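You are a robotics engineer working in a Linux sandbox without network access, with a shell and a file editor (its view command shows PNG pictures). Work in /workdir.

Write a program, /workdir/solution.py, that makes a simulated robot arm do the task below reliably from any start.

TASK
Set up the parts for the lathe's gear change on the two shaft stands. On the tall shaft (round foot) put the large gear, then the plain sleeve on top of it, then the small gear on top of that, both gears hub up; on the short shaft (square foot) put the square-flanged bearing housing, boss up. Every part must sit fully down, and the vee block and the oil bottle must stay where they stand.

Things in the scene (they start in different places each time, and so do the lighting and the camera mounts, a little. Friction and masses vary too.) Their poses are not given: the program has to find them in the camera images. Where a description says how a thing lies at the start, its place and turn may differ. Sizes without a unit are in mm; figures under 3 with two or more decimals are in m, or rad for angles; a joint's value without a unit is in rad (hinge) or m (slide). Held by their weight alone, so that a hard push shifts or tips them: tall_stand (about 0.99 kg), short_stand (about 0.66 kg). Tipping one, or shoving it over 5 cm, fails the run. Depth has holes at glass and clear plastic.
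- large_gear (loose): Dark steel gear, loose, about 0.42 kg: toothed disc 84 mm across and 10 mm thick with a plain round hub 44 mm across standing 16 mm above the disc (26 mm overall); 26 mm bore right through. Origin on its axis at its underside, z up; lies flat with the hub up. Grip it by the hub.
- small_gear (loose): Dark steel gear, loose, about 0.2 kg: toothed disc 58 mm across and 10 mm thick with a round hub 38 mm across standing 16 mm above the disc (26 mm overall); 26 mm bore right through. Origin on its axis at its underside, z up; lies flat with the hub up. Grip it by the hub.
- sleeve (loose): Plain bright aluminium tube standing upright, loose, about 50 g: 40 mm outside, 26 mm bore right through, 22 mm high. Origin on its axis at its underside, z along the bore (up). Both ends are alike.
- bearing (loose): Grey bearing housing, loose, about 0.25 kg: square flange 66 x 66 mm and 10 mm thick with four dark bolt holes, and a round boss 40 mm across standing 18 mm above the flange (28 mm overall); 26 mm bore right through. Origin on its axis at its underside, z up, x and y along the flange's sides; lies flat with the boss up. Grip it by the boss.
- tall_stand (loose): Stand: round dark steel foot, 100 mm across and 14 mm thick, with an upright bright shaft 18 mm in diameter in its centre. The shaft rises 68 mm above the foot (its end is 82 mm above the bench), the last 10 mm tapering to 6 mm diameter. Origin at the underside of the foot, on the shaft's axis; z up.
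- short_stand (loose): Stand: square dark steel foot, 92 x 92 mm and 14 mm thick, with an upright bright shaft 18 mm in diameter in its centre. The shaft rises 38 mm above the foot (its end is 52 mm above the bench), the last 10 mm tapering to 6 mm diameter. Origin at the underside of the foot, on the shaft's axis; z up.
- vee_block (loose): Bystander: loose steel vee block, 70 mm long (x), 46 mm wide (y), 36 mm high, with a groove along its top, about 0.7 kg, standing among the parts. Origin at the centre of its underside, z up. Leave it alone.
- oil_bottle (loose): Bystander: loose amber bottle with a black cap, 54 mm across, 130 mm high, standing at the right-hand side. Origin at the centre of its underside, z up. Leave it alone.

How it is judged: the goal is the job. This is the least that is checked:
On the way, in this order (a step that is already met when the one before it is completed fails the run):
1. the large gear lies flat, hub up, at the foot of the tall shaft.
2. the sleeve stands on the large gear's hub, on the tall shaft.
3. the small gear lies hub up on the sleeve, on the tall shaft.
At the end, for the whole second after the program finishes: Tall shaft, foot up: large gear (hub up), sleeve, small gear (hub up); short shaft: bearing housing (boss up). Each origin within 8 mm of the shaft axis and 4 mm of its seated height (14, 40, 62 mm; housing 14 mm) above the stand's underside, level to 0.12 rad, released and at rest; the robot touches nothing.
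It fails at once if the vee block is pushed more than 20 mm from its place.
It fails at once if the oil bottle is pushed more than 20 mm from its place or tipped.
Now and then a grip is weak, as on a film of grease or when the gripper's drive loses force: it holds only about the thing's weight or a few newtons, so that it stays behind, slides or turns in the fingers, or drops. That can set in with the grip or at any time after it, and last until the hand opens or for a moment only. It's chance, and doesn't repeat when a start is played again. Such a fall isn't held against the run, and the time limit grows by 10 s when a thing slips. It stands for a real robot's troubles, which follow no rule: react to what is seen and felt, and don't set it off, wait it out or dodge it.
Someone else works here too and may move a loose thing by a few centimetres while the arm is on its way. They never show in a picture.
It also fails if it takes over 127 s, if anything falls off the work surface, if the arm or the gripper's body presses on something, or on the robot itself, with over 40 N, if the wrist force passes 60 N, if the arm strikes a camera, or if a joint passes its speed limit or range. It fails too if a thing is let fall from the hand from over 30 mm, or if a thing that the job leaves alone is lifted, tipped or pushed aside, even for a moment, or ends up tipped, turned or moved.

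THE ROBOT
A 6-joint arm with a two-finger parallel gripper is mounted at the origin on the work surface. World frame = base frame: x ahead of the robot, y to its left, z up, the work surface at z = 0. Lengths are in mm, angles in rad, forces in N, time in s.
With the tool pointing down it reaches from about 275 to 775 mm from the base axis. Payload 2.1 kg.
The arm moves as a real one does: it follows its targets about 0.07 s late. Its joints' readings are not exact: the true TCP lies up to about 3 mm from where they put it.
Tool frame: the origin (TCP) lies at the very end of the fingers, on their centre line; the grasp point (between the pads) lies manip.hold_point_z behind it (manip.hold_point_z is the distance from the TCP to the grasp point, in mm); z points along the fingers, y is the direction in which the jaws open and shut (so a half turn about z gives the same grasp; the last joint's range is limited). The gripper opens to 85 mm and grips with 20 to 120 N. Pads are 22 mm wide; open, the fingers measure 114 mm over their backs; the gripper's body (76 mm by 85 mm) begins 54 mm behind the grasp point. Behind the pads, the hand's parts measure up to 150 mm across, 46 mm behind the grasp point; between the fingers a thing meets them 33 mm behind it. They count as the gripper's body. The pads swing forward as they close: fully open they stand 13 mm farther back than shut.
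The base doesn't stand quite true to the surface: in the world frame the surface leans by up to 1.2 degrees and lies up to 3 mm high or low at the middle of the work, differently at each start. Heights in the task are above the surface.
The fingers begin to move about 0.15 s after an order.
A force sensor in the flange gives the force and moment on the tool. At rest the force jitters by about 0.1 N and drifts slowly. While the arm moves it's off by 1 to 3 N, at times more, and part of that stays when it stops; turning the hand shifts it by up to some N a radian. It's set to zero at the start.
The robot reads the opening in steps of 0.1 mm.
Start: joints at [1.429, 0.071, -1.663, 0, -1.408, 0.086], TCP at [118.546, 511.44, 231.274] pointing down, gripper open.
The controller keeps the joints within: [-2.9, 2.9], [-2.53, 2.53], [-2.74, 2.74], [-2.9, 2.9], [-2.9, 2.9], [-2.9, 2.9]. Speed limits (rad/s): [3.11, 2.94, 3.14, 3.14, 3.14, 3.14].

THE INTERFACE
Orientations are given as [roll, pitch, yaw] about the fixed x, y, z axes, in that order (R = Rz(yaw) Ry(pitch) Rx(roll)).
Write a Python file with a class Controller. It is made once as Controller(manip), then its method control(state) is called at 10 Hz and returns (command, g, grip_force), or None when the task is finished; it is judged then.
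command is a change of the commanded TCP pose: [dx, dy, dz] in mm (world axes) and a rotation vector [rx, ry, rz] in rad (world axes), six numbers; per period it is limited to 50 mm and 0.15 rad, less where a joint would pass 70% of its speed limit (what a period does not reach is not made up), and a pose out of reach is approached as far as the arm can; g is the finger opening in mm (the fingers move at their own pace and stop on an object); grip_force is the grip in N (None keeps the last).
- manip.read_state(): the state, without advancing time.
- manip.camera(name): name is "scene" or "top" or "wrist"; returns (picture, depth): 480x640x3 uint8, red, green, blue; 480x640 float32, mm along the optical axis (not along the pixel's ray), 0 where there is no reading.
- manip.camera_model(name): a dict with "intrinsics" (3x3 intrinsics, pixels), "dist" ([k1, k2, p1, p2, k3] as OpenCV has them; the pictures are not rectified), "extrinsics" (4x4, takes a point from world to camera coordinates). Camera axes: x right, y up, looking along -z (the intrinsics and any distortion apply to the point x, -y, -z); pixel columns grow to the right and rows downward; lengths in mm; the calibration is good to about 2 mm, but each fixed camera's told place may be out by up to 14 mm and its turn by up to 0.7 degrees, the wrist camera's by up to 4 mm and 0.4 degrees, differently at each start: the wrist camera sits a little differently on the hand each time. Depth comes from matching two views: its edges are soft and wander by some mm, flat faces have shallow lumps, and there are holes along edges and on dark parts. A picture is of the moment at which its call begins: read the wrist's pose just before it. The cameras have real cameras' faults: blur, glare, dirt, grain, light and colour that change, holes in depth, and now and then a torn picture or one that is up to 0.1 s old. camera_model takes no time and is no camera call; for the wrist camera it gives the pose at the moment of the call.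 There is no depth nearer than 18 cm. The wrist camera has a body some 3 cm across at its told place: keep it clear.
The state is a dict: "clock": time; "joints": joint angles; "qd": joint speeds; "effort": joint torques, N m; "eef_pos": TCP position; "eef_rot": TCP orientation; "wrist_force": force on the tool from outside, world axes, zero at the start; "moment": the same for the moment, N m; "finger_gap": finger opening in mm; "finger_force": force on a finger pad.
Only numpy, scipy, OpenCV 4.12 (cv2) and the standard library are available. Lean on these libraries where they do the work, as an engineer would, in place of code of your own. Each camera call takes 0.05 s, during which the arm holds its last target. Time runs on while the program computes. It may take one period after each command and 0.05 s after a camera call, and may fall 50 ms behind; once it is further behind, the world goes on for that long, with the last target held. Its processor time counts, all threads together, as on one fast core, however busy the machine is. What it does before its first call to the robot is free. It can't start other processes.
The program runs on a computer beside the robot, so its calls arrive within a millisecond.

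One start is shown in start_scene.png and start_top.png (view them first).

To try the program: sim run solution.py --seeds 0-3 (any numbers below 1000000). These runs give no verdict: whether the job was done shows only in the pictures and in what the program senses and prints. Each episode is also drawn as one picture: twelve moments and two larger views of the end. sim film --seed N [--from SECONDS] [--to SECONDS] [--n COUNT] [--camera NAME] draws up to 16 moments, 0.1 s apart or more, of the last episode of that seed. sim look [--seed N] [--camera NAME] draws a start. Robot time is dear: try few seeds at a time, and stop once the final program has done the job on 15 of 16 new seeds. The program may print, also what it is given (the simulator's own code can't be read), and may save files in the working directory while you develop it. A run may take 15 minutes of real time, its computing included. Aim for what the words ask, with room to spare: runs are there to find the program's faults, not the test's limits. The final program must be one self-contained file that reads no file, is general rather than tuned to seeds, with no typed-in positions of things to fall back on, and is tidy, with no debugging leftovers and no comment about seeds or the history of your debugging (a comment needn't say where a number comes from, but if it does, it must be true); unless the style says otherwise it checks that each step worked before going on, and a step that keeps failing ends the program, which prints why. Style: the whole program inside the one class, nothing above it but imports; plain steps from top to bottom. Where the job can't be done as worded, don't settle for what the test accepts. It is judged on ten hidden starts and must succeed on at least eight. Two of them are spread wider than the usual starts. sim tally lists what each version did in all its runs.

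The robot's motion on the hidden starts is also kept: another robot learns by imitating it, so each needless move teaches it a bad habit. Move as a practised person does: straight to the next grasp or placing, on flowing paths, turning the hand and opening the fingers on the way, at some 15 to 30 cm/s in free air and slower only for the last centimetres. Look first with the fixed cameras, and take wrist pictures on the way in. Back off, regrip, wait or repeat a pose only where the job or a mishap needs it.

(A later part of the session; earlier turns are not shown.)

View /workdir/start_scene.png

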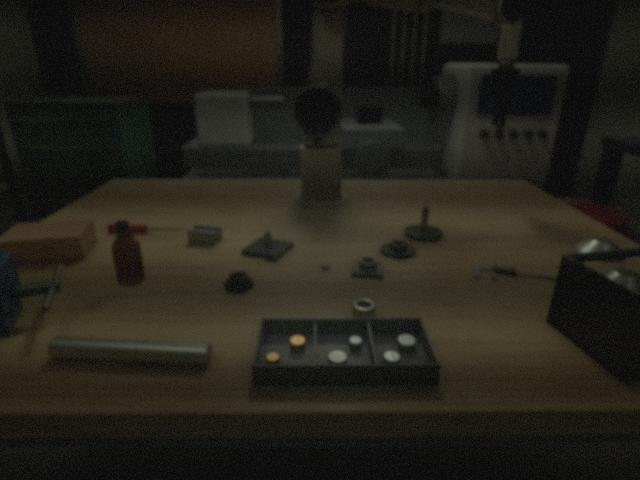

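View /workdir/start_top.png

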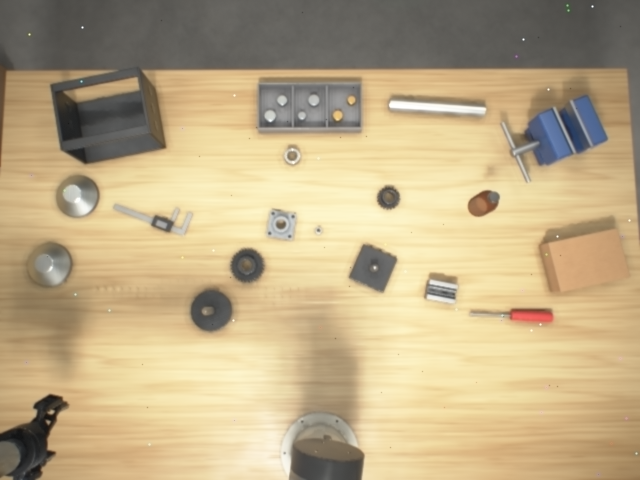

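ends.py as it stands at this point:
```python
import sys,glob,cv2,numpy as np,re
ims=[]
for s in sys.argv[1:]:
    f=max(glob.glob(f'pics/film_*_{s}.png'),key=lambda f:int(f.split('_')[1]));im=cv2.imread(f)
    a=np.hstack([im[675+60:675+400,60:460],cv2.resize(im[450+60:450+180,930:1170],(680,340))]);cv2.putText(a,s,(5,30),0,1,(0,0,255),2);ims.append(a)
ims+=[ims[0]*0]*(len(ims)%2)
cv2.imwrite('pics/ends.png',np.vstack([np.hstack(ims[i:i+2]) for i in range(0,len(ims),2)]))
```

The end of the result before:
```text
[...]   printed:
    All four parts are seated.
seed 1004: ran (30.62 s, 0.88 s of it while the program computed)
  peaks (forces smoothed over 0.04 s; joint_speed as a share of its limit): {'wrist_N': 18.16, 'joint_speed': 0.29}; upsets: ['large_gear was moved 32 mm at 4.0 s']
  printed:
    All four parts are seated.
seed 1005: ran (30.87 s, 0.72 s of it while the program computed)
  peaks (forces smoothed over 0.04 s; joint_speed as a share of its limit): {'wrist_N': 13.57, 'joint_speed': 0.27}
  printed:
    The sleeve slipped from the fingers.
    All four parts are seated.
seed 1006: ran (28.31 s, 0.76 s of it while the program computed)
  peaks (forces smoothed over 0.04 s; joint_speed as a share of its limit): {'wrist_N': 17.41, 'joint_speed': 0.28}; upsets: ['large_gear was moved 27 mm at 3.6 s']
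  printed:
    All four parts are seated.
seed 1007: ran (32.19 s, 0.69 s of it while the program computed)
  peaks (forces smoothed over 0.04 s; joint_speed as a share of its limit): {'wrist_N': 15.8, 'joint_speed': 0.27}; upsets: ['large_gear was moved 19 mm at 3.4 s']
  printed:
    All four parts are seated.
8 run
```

```bash
cd /workdir; sim run solution.py --seeds 1008-1015 | tee -a final.txt | grep -v drawn
cat > ends2.py <<'E'
import sys,glob,cv2,numpy as np
for name,seeds in(('a',range(1000,1008)),('b',range(1008,1016))):
    ims=[]
    for s in seeds:
        im=cv2.imread(max(glob.glob(f'pics/film_*_{s}.png'),key=lambda f:int(f.split('_')[1])))
        z=lambda y,x:cv2.resize(im[y+75:y+175,x+20:x+240],(660,300),interpolation=cv2.INTER_CUBIC)
        a=np.hstack([z(0,0),z(450,900),im[675+90:675+390,90:390]]);cv2.putText(a,str(s),(5,30),0,1,(0,0,255),2);ims.append(a)
    cv2.imwrite(f'pics/ends_{name}.png',np.vstack(ims))
E
python3 ends2.py; sim tally | tail -8
```

View /workdir/pics/ends_a.png

View /workdir/pics/ends_b.png

```text
seed 1008: ran (33.52 s, 0.78 s of it while the program computed)
  peaks (forces smoothed over 0.04 s; joint_speed as a share of its limit): {'wrist_N': 17.8, 'joint_speed': 0.25}; upsets: ['large_gear was moved 19 mm at 3.0 s']
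  printed:
    All four parts are seated.
seed 1009: ran (35.46 s, 0.71 s of it while the program computed)
  peaks (forces smoothed over 0.04 s; joint_speed as a share of its limit): {'wrist_N': 16.22, 'joint_speed': 0.21}; upsets: ['large_gear was moved 32 mm at 2.8 s']
  printed:
    All four parts are seated.
seed 1010: ran (32.41 s, 0.76 s of it while the program computed)
  peaks (forces smoothed over 0.04 s; joint_speed as a share of its limit): {'wrist_N': 17.58, 'joint_speed': 0.28}
  printed:
    All four parts are seated.
seed 1011: ran (30.18 s, 0.53 s of it while the program computed)
  peaks (forces smoothed over 0.04 s; joint_speed as a share of its limit): {'wrist_N': 17.52, 'joint_speed': 0.29}; upsets: ['large_gear was moved 32 mm at 2.7 s']
  printed:
    All four parts are seated.
seed 1012: ran (30.47 s, 0.57 s of it while the program computed)
  peaks (forces smoothed over 0.04 s; joint_speed as a share of its limit): {'wrist_N': 21.76, 'joint_speed': 0.23}
  printed:
    All four parts are seated.
seed 1013: ran (35.88 s, 0.73 s of it while the program computed)
  peaks (forces smoothed over 0.04 s; joint_speed as a share of its limit): {'wrist_N': 21.07, 'joint_speed': 0.25}; upsets: ['large_gear was moved 30 mm at 3.6 s']
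  printed:
    All four parts are seated.
seed 1014: ran (29.85 s, 0.7 s of it while the program computed)
  peaks (forces smoothed over 0.04 s; joint_speed as a share of its limit): {'wrist_N': 17.46, 'joint_speed': 0.25}
  printed:
    All four parts are seated.
seed 1015: ran (28.24 s, 1.04 s of it while the program computed)
  peaks (forces smoothed over 0.04 s; joint_speed as a share of its limit): {'wrist_N': 19.85, 'joint_speed': 0.32}; upsets: ['large_gear was moved 29 mm at 3.1 s']
  printed:
    All four parts are seated.
8 run
version 2, grab.py: 10 runs, on seeds 2-11; peak wrist force 0 N, highest fall 0 mm, largest shift of a thing to be left alone 0 mm
version 3, exp1.py: 2 runs, on seeds 4-5; peak wrist force 7 N, highest fall 0 mm, largest shift of a thing to be left alone 0 mm
version 4, dev.py: 2 runs, on seeds 0-1; peak wrist force 15 N, highest fall 0 mm, largest shift of a thing to be left alone 0 mm
version 5, dev.py: 6 runs, on seeds 2-7; peak wrist force 23 N, highest fall 0 mm, largest shift of a thing to be left alone 0 mm
version 6, inj.py: 2 runs, on seeds 20-21; peak wrist force 18 N, highest fall 58 mm, largest shift of a thing to be left alone 0 mm
version 7, dev.py: 8 runs, on seeds 30-37; peak wrist force 20 N, highest fall 0 mm, largest shift of a thing to be left alone 0 mm
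version 8, inj.py: 2 runs, on seeds 22-23; peak wrist force 25 N, highest fall 57 mm, largest shift of a thing to be left alone 0 mm
version 9, solution.py as it stands: 16 runs, on seeds 1000-1015; peak wrist force 22 N, highest fall 0 mm, largest shift of a thing to be left alone 0 mm
```

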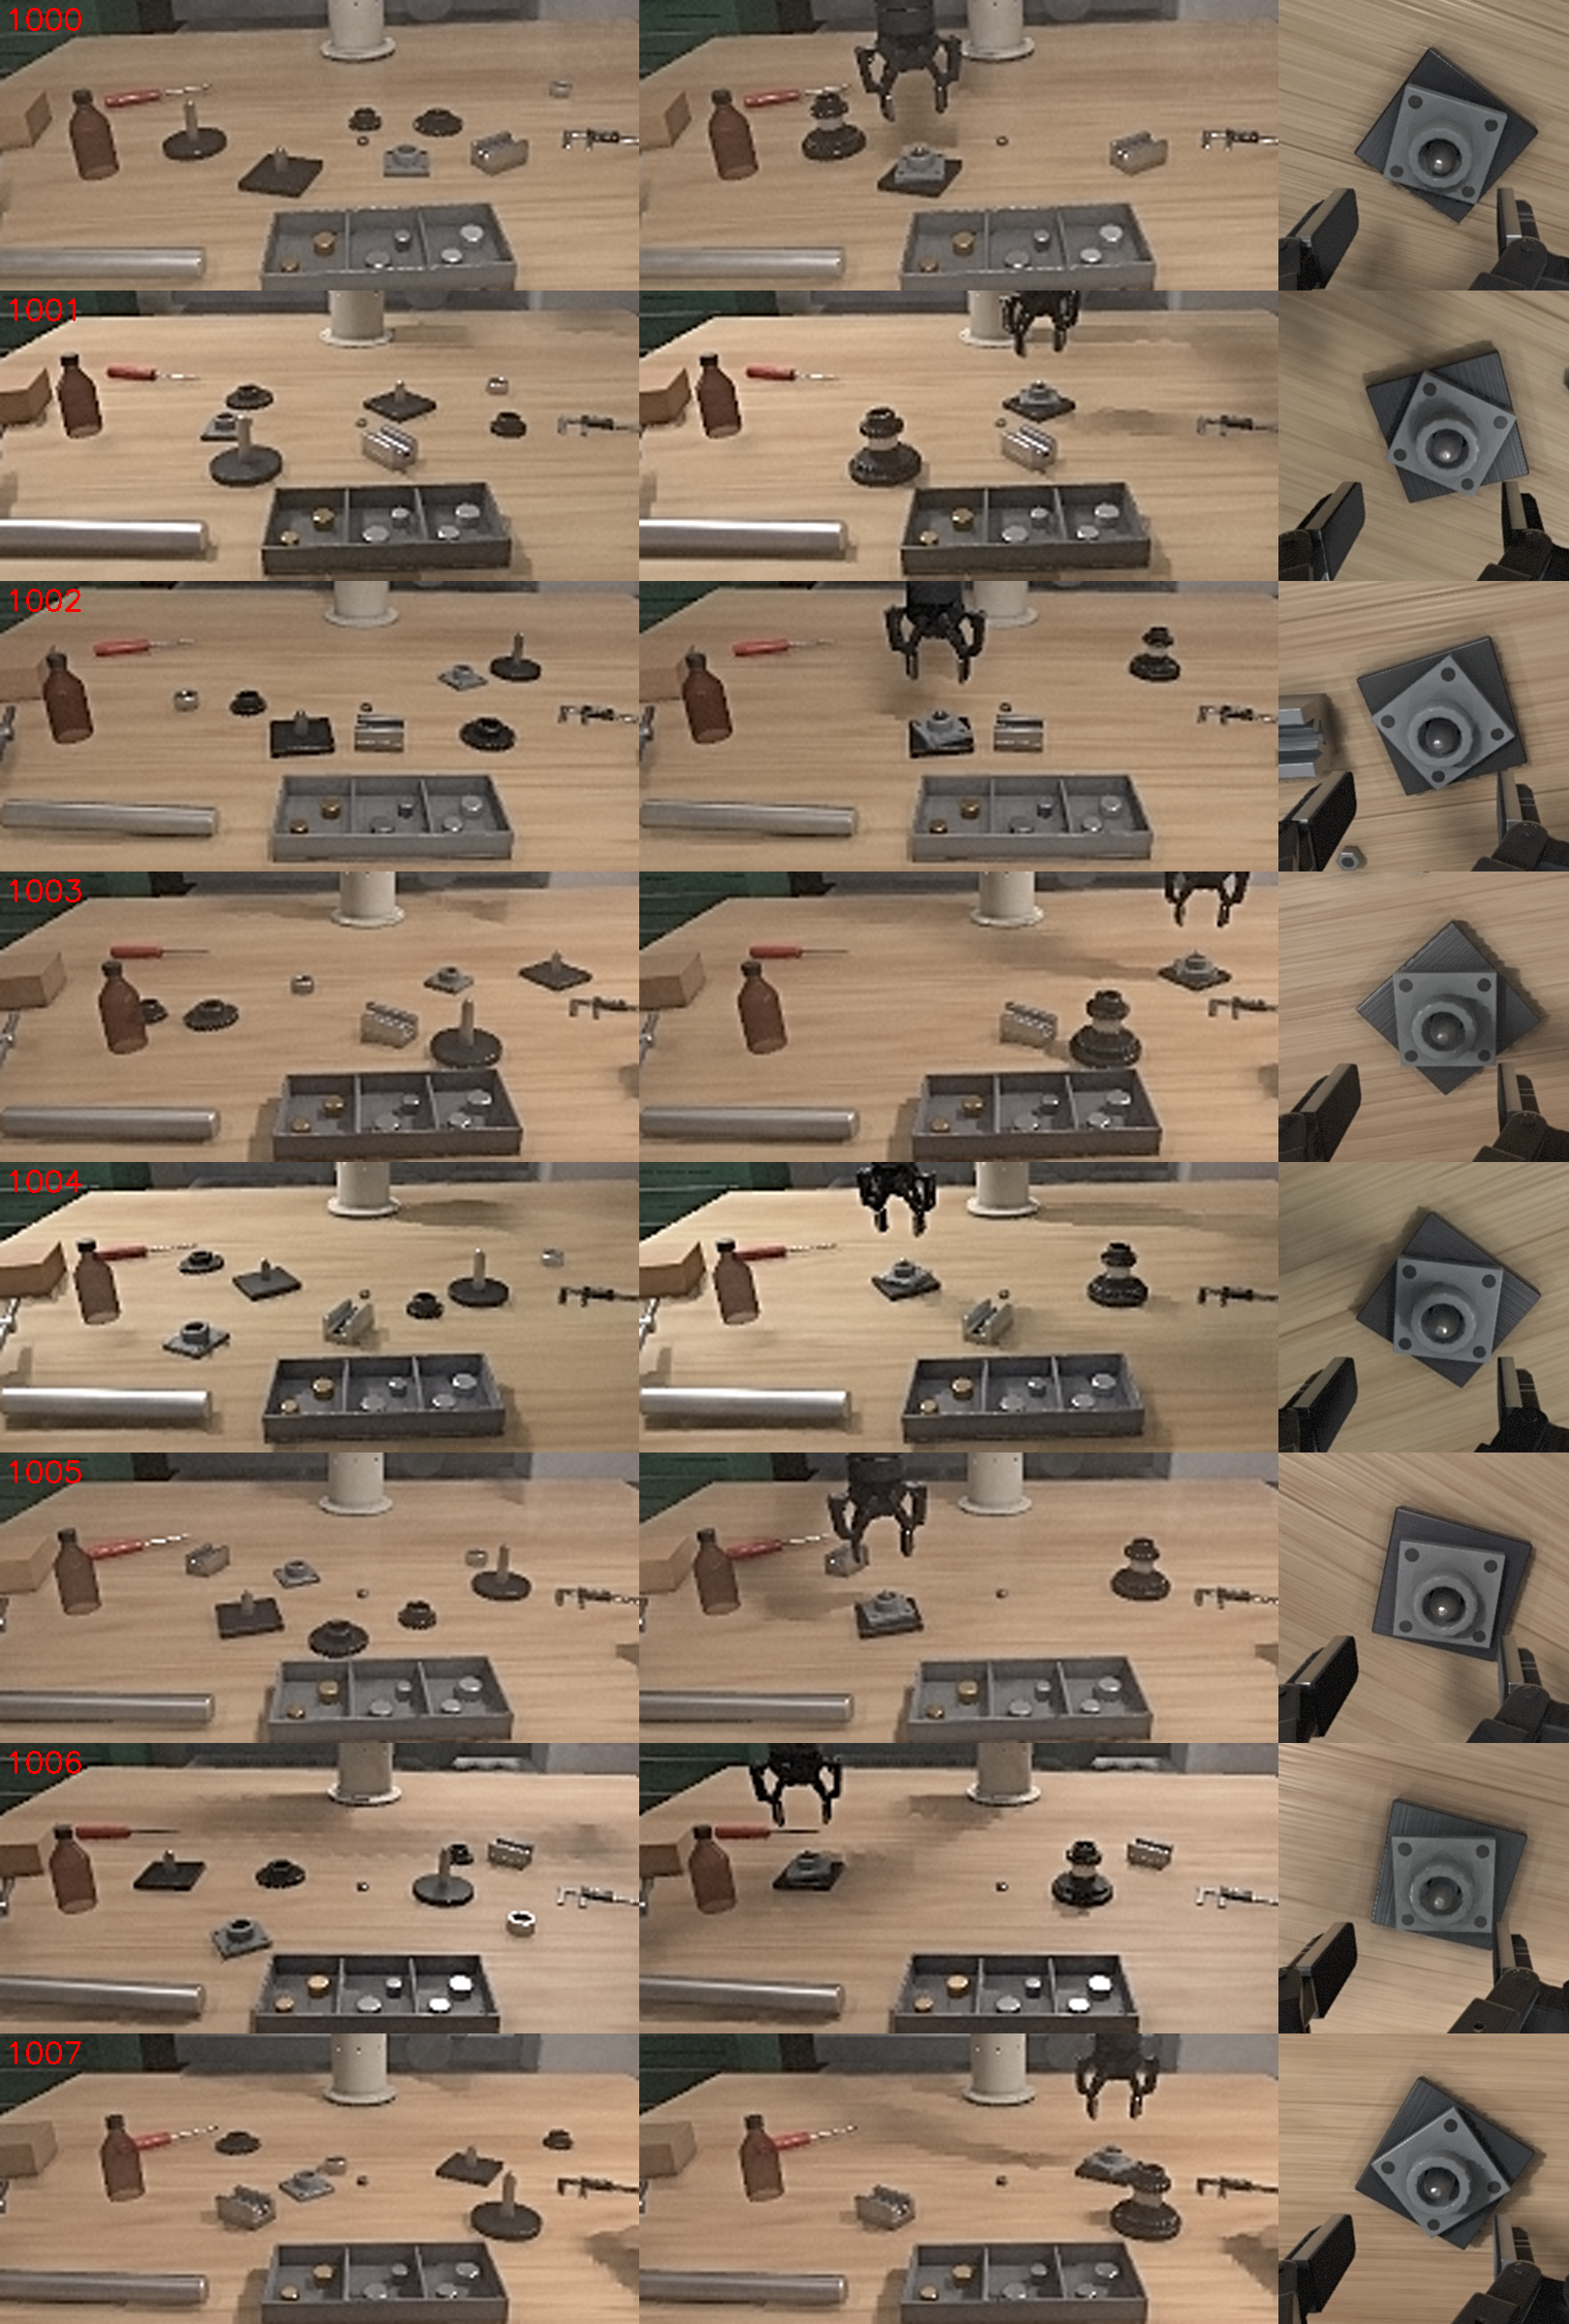

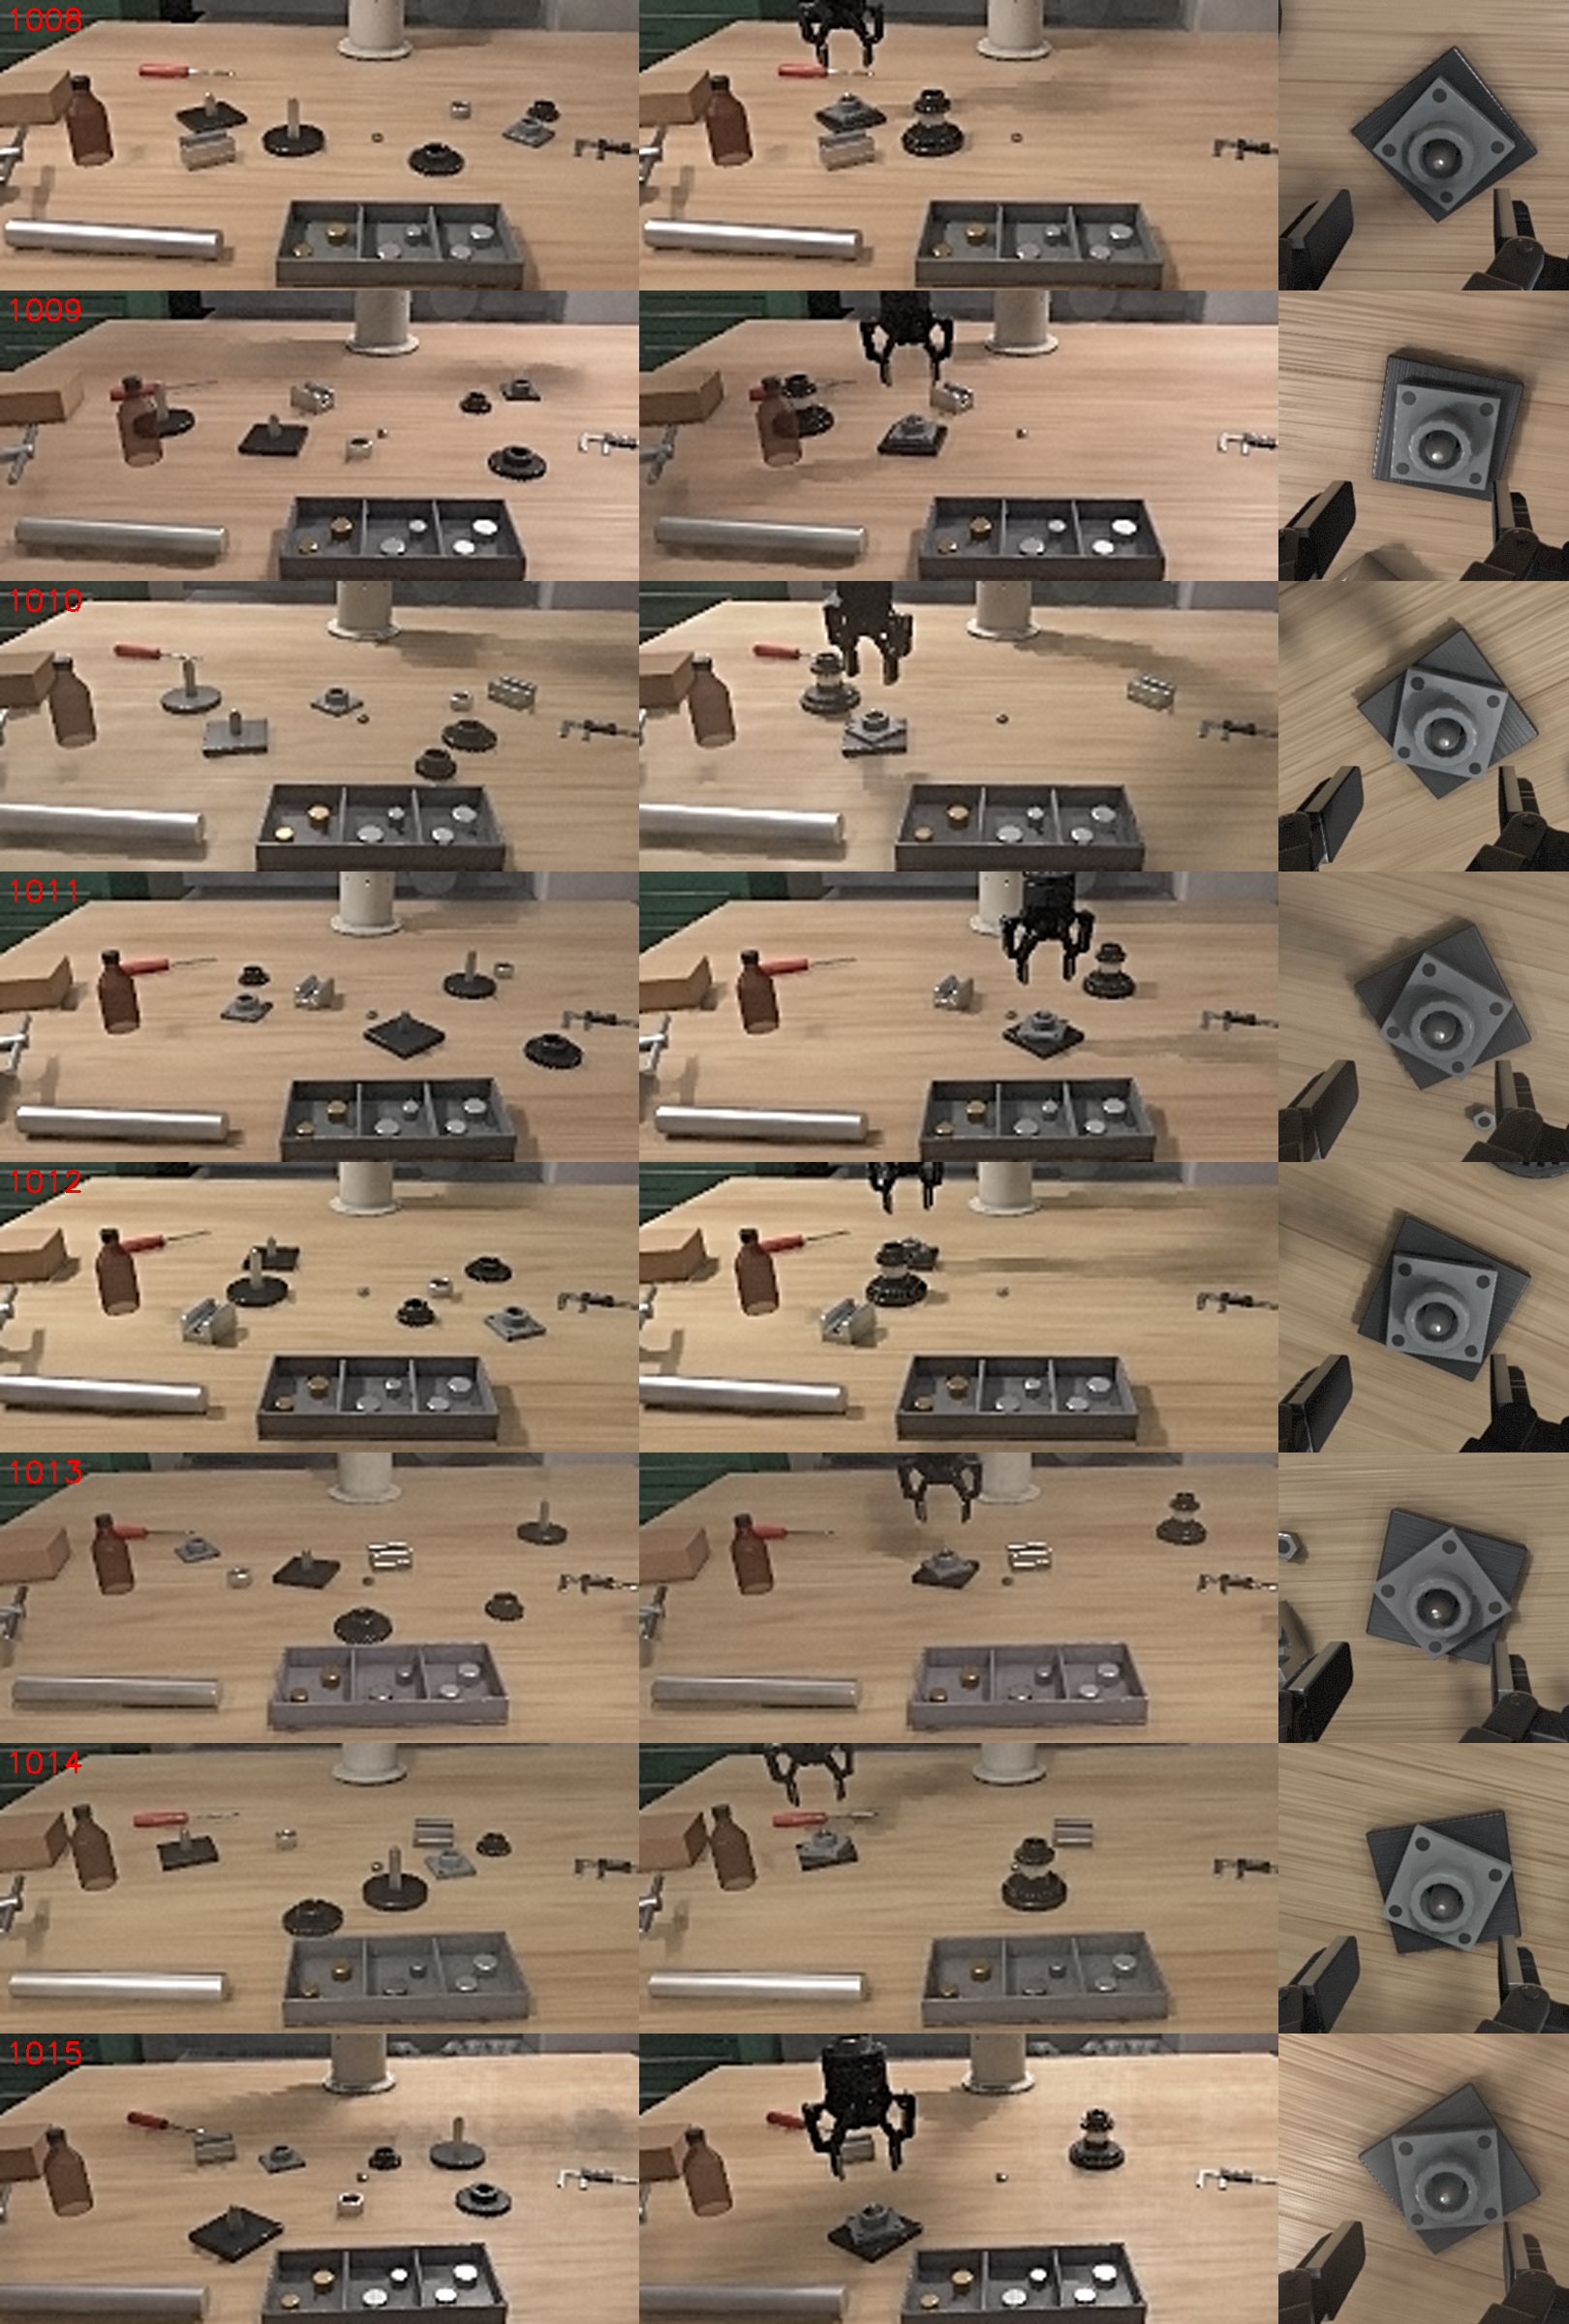

